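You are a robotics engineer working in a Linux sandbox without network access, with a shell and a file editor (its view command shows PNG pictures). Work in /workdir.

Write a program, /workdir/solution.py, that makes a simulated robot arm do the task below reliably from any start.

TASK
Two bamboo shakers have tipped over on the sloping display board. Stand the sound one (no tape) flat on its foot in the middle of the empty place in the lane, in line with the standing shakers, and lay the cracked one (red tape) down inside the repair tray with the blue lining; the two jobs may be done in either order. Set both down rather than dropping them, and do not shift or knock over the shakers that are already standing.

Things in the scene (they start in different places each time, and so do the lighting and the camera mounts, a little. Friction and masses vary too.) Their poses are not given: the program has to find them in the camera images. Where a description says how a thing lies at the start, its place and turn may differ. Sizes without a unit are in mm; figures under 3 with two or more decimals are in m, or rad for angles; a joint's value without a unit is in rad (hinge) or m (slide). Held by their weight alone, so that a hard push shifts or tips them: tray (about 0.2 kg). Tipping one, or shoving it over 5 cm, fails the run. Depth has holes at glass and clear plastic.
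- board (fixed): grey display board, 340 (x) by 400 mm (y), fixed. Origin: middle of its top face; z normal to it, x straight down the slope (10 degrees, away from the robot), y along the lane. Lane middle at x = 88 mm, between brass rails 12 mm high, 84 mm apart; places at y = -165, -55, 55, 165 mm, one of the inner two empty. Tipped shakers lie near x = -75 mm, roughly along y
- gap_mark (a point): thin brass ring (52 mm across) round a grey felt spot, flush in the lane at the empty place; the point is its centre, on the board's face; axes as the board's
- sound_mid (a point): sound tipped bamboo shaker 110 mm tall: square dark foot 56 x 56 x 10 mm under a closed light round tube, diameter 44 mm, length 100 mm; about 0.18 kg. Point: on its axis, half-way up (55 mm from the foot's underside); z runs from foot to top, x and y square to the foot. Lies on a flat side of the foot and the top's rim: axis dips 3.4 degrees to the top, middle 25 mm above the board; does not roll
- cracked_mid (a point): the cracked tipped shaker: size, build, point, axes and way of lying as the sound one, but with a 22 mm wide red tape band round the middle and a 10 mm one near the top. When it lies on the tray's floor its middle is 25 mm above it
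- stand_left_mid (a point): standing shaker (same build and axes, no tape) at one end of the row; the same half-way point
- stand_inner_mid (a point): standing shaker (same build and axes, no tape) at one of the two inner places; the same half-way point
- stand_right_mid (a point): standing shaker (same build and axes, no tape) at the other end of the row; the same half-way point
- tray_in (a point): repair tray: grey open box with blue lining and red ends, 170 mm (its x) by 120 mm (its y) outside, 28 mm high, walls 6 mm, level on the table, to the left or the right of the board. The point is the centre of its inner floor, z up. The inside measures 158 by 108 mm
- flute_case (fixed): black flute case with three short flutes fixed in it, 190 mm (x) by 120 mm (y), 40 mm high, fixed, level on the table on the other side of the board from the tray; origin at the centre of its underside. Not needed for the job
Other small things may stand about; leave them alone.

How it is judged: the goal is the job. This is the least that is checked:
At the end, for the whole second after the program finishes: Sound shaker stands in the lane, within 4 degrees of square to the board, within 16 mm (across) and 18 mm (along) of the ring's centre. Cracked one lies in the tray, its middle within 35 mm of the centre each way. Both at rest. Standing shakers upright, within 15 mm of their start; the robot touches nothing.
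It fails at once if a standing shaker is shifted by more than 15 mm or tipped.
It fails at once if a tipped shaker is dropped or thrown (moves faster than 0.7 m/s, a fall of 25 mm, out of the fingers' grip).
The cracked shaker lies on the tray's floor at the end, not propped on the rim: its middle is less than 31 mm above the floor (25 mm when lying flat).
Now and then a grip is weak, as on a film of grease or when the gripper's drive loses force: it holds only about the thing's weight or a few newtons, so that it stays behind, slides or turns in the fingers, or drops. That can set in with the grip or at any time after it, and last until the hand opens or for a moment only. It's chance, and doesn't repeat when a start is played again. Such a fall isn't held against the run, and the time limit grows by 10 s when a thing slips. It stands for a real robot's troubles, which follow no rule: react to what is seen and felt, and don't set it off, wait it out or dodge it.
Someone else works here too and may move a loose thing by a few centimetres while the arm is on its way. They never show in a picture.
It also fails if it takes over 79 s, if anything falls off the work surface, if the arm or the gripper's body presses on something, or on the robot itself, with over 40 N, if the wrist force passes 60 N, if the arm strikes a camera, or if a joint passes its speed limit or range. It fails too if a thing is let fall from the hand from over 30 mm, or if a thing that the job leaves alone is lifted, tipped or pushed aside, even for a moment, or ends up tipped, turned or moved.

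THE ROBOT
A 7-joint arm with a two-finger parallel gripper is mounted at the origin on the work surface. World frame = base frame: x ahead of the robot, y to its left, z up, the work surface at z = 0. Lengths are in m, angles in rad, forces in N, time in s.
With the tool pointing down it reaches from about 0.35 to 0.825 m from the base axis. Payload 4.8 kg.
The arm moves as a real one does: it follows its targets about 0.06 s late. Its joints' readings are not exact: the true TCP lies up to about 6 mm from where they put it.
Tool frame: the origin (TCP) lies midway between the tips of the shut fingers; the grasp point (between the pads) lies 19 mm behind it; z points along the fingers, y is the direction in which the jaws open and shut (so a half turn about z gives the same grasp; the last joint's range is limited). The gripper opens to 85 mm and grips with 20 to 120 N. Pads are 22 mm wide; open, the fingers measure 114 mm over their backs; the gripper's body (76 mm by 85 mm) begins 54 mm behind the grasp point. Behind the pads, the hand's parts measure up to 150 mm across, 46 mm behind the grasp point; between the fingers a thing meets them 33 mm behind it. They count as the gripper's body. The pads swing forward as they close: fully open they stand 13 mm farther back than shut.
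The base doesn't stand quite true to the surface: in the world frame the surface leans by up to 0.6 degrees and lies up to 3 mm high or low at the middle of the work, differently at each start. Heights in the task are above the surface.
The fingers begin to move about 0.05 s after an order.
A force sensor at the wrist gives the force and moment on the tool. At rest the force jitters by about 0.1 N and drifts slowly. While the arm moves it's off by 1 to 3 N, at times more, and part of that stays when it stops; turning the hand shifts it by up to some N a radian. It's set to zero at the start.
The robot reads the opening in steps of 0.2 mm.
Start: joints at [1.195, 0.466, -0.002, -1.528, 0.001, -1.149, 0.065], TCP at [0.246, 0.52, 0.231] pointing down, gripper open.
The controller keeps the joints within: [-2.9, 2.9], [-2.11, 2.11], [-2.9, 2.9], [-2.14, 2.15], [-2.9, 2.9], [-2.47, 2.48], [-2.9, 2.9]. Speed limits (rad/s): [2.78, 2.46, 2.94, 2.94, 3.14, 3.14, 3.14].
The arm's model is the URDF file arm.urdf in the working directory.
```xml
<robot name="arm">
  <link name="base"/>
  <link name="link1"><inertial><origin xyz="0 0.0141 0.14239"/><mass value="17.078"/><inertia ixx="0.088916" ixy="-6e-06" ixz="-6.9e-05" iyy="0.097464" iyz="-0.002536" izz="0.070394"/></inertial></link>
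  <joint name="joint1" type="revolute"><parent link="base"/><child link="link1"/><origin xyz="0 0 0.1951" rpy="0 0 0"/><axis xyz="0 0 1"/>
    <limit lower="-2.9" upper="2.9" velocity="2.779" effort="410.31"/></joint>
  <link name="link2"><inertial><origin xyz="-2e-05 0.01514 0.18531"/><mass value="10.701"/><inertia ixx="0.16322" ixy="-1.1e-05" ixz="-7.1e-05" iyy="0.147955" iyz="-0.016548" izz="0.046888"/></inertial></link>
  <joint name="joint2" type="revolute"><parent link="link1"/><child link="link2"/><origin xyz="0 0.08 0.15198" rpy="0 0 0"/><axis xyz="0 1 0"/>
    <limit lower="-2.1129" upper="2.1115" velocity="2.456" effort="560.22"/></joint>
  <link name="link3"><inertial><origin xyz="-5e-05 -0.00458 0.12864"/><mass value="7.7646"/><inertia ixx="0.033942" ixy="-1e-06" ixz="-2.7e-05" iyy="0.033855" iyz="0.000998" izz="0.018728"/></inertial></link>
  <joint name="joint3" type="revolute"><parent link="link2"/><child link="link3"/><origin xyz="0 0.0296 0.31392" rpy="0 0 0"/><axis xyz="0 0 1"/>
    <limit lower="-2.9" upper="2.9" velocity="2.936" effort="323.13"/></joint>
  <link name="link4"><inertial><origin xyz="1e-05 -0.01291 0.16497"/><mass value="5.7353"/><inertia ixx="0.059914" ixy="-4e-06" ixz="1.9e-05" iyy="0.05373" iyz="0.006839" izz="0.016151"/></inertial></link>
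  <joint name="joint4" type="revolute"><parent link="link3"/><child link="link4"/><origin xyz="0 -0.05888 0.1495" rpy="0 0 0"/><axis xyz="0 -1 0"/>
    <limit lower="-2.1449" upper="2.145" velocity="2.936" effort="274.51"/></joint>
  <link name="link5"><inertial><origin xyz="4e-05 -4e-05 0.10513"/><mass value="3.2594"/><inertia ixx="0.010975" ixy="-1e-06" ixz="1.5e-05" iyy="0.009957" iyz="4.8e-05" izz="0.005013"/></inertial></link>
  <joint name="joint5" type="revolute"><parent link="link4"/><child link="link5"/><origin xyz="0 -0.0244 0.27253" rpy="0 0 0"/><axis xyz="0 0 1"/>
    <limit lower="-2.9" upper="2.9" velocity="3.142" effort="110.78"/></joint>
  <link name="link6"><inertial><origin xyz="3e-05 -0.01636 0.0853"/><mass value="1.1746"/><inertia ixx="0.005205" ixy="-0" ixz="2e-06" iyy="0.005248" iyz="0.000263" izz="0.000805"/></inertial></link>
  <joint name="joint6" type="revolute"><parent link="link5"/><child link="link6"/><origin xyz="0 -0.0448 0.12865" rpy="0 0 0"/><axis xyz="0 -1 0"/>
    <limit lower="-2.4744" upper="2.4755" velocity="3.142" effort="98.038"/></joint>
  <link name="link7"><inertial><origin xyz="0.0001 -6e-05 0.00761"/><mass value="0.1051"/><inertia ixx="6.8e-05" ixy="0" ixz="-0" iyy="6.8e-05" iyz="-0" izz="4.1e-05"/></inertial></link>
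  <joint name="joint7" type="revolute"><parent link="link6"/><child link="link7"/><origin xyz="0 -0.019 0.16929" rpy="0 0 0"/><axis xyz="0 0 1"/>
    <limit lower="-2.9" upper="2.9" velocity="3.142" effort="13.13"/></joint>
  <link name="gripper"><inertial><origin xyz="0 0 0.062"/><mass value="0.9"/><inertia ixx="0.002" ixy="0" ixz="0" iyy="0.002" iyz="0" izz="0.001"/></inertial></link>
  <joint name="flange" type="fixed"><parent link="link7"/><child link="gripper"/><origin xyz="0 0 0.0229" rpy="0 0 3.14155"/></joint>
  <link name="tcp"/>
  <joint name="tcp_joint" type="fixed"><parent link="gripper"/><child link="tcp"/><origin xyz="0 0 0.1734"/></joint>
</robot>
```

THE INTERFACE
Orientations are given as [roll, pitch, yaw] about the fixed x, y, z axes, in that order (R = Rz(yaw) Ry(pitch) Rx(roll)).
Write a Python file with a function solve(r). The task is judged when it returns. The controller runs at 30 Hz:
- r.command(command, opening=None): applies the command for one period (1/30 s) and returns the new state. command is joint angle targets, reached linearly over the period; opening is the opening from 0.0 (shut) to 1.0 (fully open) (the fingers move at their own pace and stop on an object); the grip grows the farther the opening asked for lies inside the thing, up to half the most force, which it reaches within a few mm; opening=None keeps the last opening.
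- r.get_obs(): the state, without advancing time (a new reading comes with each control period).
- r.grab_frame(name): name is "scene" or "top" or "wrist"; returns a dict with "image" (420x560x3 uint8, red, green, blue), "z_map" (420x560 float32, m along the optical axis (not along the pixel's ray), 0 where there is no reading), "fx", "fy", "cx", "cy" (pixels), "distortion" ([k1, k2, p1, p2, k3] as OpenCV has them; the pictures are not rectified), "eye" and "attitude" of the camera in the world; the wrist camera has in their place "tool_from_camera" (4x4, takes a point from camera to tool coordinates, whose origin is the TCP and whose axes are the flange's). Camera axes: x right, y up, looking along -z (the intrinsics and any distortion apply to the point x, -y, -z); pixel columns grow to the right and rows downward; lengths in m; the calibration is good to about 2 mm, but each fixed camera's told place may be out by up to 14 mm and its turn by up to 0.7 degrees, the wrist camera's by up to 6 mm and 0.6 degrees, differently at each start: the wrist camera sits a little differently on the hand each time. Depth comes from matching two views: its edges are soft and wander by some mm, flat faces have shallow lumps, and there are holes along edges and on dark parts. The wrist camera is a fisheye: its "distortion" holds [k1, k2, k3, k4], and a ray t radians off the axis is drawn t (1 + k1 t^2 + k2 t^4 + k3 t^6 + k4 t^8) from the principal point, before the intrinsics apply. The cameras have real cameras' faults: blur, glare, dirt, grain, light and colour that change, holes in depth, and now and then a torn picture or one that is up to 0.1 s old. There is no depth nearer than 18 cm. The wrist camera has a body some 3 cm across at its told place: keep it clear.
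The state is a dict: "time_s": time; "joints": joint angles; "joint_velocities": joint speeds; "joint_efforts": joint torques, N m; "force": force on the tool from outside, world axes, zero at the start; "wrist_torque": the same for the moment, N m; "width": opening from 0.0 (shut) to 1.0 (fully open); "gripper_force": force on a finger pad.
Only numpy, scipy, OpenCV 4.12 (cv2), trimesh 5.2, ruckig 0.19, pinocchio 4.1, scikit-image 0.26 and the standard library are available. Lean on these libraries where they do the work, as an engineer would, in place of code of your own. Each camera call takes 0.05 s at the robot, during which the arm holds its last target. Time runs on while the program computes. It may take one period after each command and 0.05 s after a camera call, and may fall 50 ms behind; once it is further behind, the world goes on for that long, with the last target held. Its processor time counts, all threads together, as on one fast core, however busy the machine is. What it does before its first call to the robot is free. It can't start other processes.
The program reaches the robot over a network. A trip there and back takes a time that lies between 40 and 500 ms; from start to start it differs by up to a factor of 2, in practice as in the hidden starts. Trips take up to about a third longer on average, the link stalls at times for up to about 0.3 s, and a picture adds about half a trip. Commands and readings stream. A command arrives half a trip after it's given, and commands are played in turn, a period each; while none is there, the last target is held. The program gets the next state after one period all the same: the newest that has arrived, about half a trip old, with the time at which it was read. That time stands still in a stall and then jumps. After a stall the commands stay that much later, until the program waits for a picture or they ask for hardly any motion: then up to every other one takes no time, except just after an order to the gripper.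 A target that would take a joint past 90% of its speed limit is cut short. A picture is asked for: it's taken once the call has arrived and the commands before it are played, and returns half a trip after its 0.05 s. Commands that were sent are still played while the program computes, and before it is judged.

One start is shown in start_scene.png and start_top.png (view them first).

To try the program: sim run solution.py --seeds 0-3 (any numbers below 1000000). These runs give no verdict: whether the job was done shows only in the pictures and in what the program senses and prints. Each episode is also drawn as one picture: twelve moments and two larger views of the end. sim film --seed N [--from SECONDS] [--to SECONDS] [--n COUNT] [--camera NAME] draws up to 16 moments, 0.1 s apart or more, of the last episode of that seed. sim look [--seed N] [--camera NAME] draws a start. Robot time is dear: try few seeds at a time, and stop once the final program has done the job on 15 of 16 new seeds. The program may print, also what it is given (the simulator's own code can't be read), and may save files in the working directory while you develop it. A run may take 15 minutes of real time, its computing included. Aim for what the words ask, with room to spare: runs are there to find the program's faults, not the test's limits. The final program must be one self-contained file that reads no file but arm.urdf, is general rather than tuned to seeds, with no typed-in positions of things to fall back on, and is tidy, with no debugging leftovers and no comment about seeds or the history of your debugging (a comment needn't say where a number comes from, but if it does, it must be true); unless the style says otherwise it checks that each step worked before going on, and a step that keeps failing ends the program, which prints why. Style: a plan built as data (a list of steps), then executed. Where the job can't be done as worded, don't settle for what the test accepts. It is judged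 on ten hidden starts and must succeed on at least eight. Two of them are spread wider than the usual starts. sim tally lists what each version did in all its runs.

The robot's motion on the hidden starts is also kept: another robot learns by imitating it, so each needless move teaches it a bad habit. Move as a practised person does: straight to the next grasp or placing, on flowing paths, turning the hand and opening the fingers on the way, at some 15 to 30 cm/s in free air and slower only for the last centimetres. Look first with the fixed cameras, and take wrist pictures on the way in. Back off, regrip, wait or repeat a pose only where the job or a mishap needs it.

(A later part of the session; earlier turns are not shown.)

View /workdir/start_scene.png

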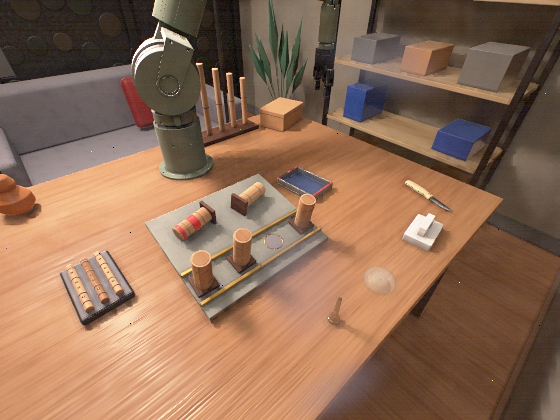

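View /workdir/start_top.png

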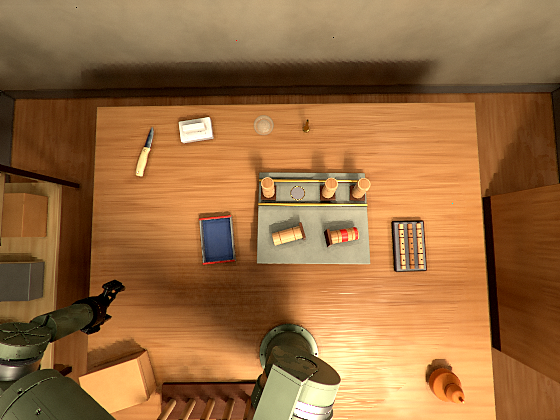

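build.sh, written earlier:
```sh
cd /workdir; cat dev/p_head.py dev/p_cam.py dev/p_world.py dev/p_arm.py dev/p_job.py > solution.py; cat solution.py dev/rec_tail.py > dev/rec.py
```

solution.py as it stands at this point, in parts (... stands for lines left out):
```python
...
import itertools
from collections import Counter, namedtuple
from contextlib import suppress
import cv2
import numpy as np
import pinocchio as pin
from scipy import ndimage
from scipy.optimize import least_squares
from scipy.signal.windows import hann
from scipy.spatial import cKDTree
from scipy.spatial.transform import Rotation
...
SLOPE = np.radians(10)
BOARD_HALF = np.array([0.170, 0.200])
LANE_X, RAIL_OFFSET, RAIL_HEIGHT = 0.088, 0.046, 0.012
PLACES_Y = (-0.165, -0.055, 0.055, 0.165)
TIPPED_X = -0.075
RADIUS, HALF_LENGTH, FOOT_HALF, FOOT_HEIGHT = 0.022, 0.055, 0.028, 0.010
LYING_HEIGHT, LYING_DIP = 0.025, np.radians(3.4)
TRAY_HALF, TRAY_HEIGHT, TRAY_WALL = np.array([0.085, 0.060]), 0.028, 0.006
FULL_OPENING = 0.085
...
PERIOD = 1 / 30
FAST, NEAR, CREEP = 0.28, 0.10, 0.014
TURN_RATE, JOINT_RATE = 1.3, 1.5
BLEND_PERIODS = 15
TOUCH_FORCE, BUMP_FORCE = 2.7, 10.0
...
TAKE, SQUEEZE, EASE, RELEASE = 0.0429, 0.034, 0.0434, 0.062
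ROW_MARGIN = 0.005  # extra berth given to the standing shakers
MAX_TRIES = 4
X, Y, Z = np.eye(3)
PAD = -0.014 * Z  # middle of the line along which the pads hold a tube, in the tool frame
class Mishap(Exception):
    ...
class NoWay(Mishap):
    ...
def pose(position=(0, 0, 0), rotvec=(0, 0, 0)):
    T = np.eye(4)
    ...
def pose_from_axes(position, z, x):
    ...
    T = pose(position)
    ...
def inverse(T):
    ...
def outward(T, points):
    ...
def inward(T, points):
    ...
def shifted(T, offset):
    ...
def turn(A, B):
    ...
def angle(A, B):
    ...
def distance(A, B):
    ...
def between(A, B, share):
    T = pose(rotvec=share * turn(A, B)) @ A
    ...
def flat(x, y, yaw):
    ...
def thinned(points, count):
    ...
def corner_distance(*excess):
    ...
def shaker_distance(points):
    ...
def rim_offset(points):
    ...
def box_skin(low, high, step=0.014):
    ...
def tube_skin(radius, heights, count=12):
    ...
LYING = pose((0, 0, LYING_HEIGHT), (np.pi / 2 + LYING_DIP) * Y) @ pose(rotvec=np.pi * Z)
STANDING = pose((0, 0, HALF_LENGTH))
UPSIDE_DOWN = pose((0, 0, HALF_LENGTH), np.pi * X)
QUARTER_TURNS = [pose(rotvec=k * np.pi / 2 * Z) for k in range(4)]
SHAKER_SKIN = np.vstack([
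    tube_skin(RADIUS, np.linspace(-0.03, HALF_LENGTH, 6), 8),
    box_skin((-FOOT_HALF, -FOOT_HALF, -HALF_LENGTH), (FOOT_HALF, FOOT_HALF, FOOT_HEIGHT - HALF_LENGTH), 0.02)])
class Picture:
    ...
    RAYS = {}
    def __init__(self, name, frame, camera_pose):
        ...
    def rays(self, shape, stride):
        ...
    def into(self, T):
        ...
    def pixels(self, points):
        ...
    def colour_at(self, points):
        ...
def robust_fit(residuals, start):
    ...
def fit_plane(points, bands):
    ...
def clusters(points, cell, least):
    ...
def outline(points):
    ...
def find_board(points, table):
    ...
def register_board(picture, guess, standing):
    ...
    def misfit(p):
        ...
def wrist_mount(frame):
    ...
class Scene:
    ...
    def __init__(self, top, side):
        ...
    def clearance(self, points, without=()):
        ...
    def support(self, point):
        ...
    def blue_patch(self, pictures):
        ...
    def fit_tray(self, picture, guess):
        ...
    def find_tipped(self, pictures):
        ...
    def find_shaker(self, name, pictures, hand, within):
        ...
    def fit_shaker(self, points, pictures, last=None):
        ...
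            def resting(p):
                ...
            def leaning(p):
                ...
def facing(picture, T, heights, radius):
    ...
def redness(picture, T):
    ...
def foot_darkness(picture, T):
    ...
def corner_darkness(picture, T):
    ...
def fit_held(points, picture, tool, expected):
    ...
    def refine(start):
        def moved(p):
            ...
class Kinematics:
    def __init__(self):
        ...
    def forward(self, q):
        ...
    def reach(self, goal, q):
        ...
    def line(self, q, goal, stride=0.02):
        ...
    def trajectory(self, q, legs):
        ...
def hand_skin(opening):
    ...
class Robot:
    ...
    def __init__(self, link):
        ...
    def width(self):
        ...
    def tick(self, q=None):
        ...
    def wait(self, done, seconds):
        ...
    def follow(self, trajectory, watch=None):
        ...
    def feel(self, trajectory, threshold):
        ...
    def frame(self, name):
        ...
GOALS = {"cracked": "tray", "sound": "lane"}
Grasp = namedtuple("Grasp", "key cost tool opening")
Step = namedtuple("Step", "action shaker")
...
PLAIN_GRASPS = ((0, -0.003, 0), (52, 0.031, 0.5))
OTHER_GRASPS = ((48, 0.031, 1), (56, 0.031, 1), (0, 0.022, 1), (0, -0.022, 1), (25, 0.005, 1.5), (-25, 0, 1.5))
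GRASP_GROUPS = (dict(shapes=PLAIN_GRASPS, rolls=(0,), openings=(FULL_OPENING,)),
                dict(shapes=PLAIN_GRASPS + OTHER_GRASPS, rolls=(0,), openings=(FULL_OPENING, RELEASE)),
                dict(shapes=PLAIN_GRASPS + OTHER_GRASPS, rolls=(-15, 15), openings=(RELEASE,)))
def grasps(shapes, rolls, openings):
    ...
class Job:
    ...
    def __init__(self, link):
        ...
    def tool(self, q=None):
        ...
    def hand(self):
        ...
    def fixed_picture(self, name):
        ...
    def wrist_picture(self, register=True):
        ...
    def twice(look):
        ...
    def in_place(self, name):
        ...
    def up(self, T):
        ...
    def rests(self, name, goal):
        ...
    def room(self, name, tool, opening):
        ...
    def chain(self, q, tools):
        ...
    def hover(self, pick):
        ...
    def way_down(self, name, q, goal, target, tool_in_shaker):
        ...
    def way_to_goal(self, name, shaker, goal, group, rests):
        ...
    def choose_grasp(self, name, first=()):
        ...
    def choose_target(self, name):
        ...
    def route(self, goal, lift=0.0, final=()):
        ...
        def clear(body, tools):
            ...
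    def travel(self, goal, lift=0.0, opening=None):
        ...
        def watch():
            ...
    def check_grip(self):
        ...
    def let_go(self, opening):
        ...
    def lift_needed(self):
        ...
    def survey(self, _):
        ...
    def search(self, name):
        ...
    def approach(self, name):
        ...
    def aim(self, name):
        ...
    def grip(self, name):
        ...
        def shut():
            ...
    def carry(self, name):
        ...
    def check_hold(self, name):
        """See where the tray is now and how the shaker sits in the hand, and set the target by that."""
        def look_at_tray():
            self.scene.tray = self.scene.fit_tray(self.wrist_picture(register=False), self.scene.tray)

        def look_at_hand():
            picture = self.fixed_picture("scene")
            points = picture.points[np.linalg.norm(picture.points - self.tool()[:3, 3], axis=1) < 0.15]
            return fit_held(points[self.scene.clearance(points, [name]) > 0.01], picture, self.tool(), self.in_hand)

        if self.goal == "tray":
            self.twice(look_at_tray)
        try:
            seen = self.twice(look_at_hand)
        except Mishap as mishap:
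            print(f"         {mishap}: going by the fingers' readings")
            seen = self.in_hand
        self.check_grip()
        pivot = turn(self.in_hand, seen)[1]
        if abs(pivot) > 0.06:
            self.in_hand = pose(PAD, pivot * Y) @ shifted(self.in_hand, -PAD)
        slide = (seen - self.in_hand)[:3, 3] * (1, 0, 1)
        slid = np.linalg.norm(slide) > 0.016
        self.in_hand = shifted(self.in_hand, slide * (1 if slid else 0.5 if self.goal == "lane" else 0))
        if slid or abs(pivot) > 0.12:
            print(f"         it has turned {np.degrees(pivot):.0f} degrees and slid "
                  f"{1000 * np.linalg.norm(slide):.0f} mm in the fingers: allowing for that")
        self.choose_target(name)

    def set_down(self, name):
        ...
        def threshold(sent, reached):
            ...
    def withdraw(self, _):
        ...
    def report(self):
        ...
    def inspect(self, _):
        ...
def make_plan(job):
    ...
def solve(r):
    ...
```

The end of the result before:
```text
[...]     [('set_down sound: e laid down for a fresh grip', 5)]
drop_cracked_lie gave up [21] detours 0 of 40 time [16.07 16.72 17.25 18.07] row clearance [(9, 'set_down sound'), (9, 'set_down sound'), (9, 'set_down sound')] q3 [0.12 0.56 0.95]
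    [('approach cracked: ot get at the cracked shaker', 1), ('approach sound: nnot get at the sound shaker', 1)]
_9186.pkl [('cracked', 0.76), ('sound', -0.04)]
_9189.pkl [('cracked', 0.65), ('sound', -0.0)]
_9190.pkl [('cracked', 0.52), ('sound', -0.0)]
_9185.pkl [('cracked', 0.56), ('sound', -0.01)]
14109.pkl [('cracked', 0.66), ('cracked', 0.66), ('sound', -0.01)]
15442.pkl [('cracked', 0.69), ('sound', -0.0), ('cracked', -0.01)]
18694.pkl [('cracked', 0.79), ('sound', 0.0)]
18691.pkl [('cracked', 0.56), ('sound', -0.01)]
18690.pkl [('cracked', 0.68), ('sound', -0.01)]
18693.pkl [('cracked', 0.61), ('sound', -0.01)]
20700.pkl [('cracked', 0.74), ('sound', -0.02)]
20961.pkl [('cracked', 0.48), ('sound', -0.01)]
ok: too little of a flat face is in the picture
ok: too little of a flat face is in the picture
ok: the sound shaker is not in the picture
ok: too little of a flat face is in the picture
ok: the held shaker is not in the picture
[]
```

```bash
cd /workdir; sim run solution.py --seeds 100-107 > dev/f1.txt; grep -v -E "^ +[0-9.]+ s  (survey|approach|aim|grip|carry|check_hold|set_down|withdraw|inspect)|printed" dev/f1.txt | sed 's/peaks (.*limit)//'
```

```text
seed 100: ran (19.88 s, 0.14 s of it while the program computed)
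  : {'wrist_N': 22.4, 'joint_speed': 0.47}
             sound shaker: -0 mm across and -0 mm along from the ring's centre
             cracked shaker: 3 and 9 mm from the tray's centre, 25 mm above its floor
    done: the sound shaker stands in the lane and the cracked one lies in the tray
seed 101: ran (22.64 s, 0.1 s of it while the program computed)
  : {'wrist_N': 19.72, 'joint_speed': 0.47}
             sound shaker: 1 mm across and 3 mm along from the ring's centre
             cracked shaker: 3 and 4 mm from the tray's centre, 25 mm above its floor
    done: the sound shaker stands in the lane and the cracked one lies in the tray
seed 102: ran (20.92 s, 0.09 s of it while the program computed)
  : {'wrist_N': 22.85, 'joint_speed': 0.64}; upsets: ['tray was moved 26 mm at 7.0 s']
             sound shaker: -0 mm across and -4 mm along from the ring's centre
             cracked shaker: 8 and -4 mm from the tray's centre, 25 mm above its floor
    done: the sound shaker stands in the lane and the cracked one lies in the tray
seed 103: ran (19.52 s, 0.13 s of it while the program computed)
  : {'wrist_N': 20.96, 'joint_speed': 0.46}; upsets: ['tray was moved 18 mm at 6.0 s']
             sound shaker: -1 mm across and 0 mm along from the ring's centre
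             cracked shaker: -2 and 10 mm from the tray's centre, 14 mm above its floor
    done: the sound shaker stands in the lane and the cracked one lies in the tray
seed 104: ran (20.62 s, 0.14 s of it while the program computed)
  : {'wrist_N': 21.37, 'joint_speed': 0.48}
             sound shaker: -0 mm across and -0 mm along from the ring's centre
             cracked shaker: 2 and 4 mm from the tray's centre, 25 mm above its floor
    done: the sound shaker stands in the lane and the cracked one lies in the tray
seed 105: ran (22.37 s, 0.15 s of it while the program computed)
  : {'wrist_N': 19.17, 'joint_speed': 0.49}; upsets: ['tray was moved 29 mm at 7.0 s']
             sound shaker: 1 mm across and 6 mm along from the ring's centre
             cracked shaker: 5 and 5 mm from the tray's centre, 25 mm above its floor
    done: the sound shaker stands in the lane and the cracked one lies in the tray
seed 106: ran (20.83 s, 0.14 s of it while the program computed)
  : {'wrist_N': 22.2, 'joint_speed': 0.39}
             sound shaker: 3 mm across and 5 mm along from the ring's centre
             cracked shaker: 1 and -1 mm from the tray's centre, 25 mm above its floor
    done: the sound shaker stands in the lane and the cracked one lies in the tray
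seed 107: ran (22.81 s, 0.16 s of it while the program computed)
  : {'wrist_N': 22.5, 'joint_speed': 0.47}
             sound shaker: -1 mm across and 2 mm along from the ring's centre
             cracked shaker: -11 and -5 mm from the tray's centre, 25 mm above its floor
    done: the sound shaker stands in the lane and the cracked one lies in the tray
seed 100 drawn, picture: /workdir/pics/film_31_100.png
seed 101 drawn, picture: /workdir/pics/film_31_101.png
seed 102 drawn, picture: /workdir/pics/film_31_102.png
seed 103 drawn, picture: /workdir/pics/film_31_103.png
seed 104 drawn, picture: /workdir/pics/film_31_104.png
seed 105 drawn, picture: /workdir/pics/film_31_105.png
seed 106 drawn, picture: /workdir/pics/film_31_106.png
seed 107 drawn, picture: /workdir/pics/film_31_107.png
8 run
```

```bash
cd /workdir; cat > dev/ends.py <<'E'
import cv2,sys,numpy as np,glob,os
ims=[]
for s in sys.argv[1:]:
    f=max(glob.glob(f'pics/film_*_{s}.png'),key=os.path.getmtime); im=cv2.imread(f)
    a=np.hstack([im[675:1000,100:500],cv2.resize(im[800:1020,760:1100],(502,325))]); cv2.putText(a,s,(5,25),0,.9,(0,255,255),2); ims.append(a)
cv2.imwrite('dev/a.png',np.vstack([np.hstack(ims[i:i+2]) for i in range(0,len(ims),2)]))
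E
python dev/ends.py 100 101 102 103 104 105 106 107
```

View /workdir/dev/a.png

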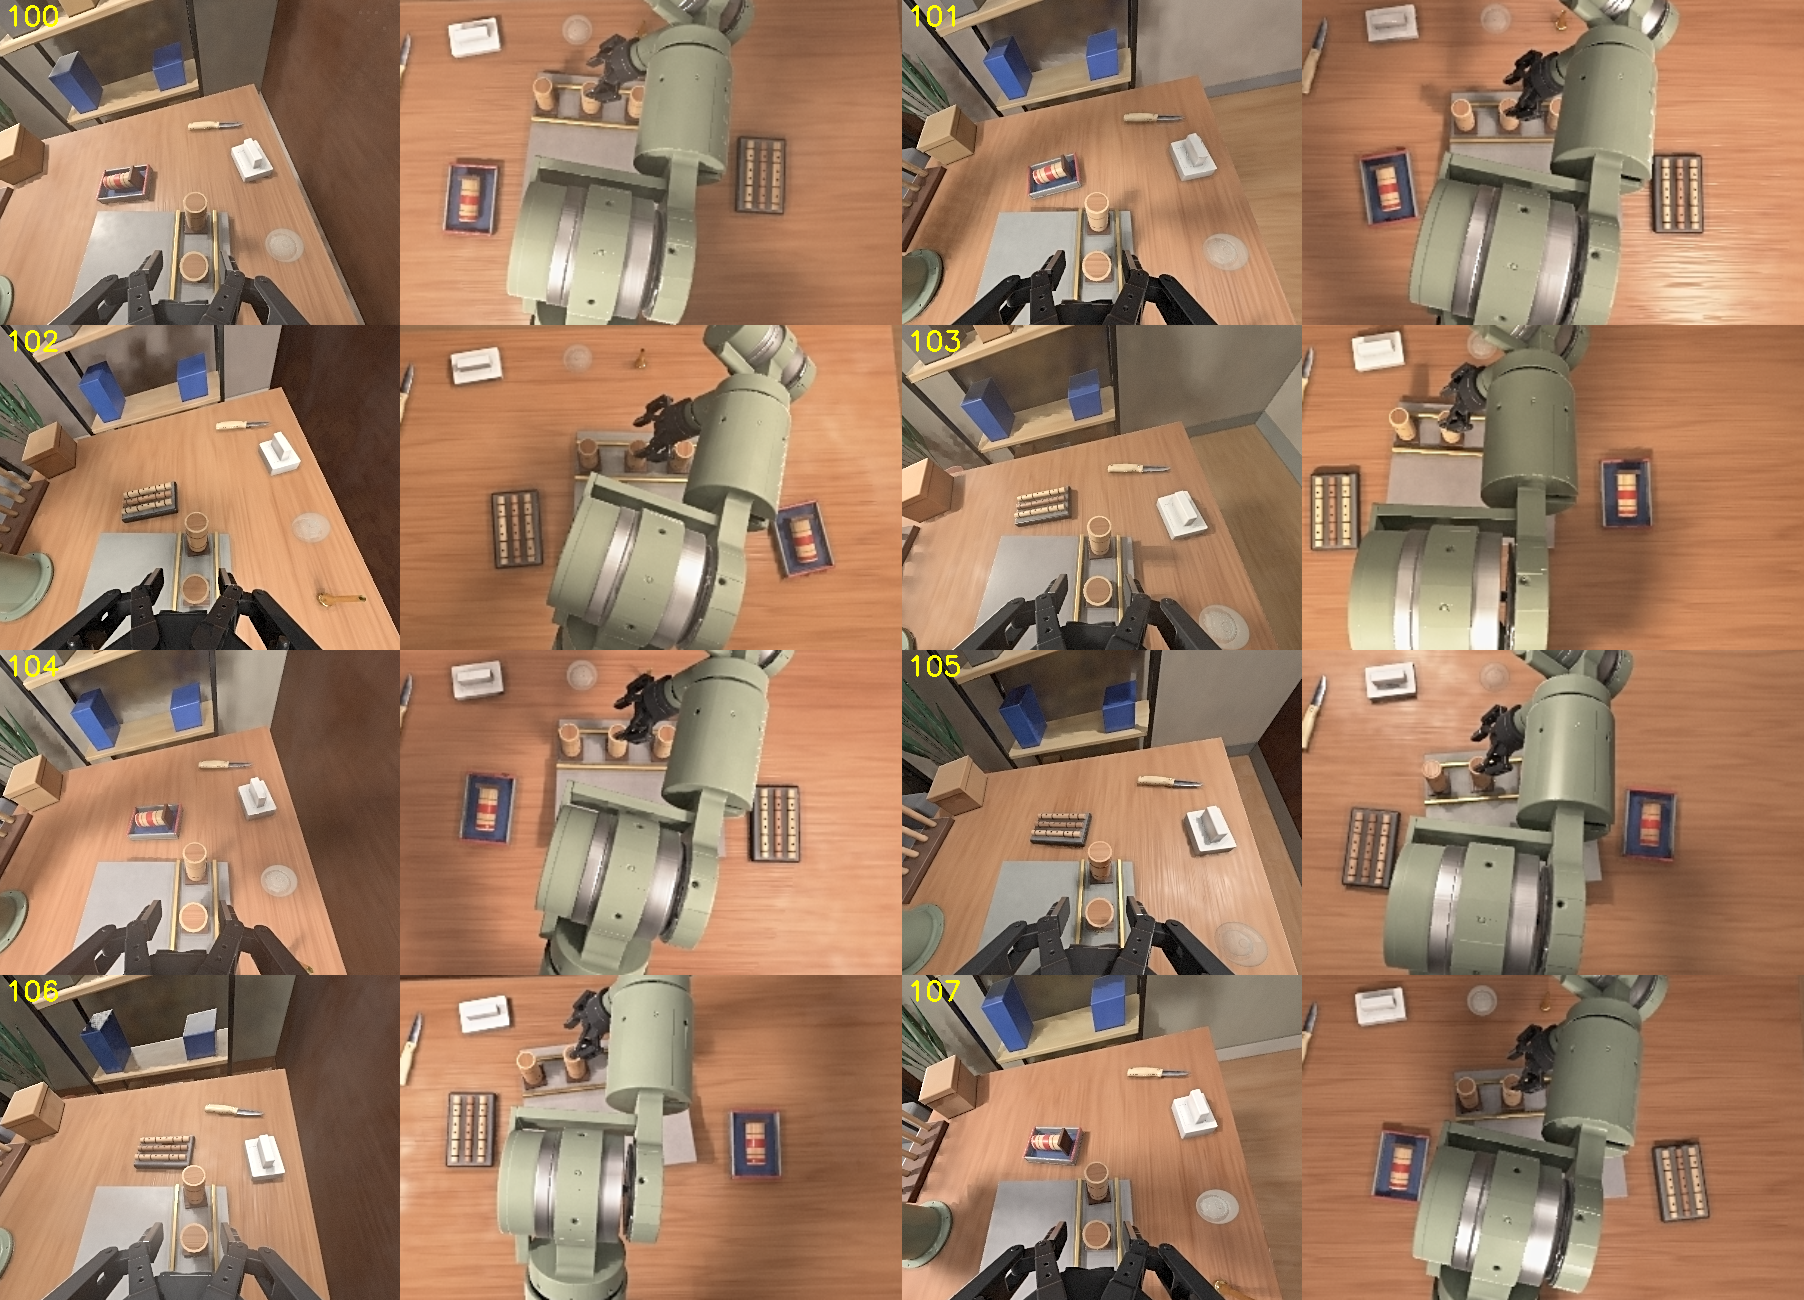

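```bash
cd /workdir; python - <<'E'
s=open('dev/p_job.py').read()
a='''            self.scene.tray = self.scene.fit_tray(self.wrist_picture(register=False), self.scene.tray)
'''
assert a in s
s=s.replace(a,'''            # The tray stands on the table, so a difference in height is an error of the board's pose.
            scene = self.scene
            tray = scene.fit_tray(self.wrist_picture(register=False), scene.tray)
            error = (inward(scene.table, tray[:3, 3])[2] - TRAY_WALL) * scene.table[:3, 2]
            scene.board, scene.tray = scene.board @ pose(error), shifted(tray, -error)
''')
a='''        slid = np.linalg.norm(slide) > 0.016
'''
s=s.replace(a,'''        upward = self.tool()[2, :3]
        slide -= max(slide @ upward - 0.004, 0) * upward  # a shaker does not slide up
'''+a)
open('dev/p_job.py','w').write(s)
E
sh dev/build.sh; cat solution.py dev/inj1.py > dev/x1.py; sim run dev/x1.py --seeds 103 | sed 's/peaks (.*limit)//'
```

```text
seed 103: ran (34.71 s, 0.21 s of it while the program computed)
  : {'wrist_N': 22.48, 'joint_speed': 0.45}; upsets: ['tray was moved 18 mm at 10.8 s']
  printed:
      0.0 s  survey 
      0.5 s  approach cracked
      2.5 s  aim cracked
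      3.1 s  grip cracked
      4.7 s  carry cracked
             carry failed: the cracked shaker slipped out of the fingers
      5.9 s  search cracked
      6.3 s  approach cracked
      7.2 s  aim cracked
      7.4 s  grip cracked
      9.1 s  carry cracked
     11.5 s  check_hold cracked
     11.9 s  set_down cracked
     13.7 s  approach sound
     15.6 s  aim sound
     15.9 s  grip sound
     17.7 s  carry sound
     19.7 s  check_hold sound
             it has turned 57 degrees and slid 45 mm in the fingers: allowing for that
     20.1 s  set_down sound
     24.2 s  withdraw 
     25.0 s  inspect 
             sound shaker: 14 mm across and 5 mm along from the ring's centre
             cracked shaker: -9 and 3 mm from the tray's centre, 25 mm above its floor
             inspect failed: not in place: sound
     25.4 s  search sound
     25.8 s  approach sound
     26.9 s  aim sound
     27.4 s  grip sound
     29.2 s  carry sound
     30.2 s  check_hold sound
     30.4 s  set_down sound
     32.2 s  withdraw 
     33.0 s  inspect 
             sound shaker: 1 mm across and -1 mm along from the ring's centre
             cracked shaker: -10 and 3 mm from the tray's centre, 25 mm above its floor
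    done: the sound shaker stands in the lane and the cracked one lies in the tray
seed 103 drawn, picture: /workdir/pics/film_32_103.png
1 run
```

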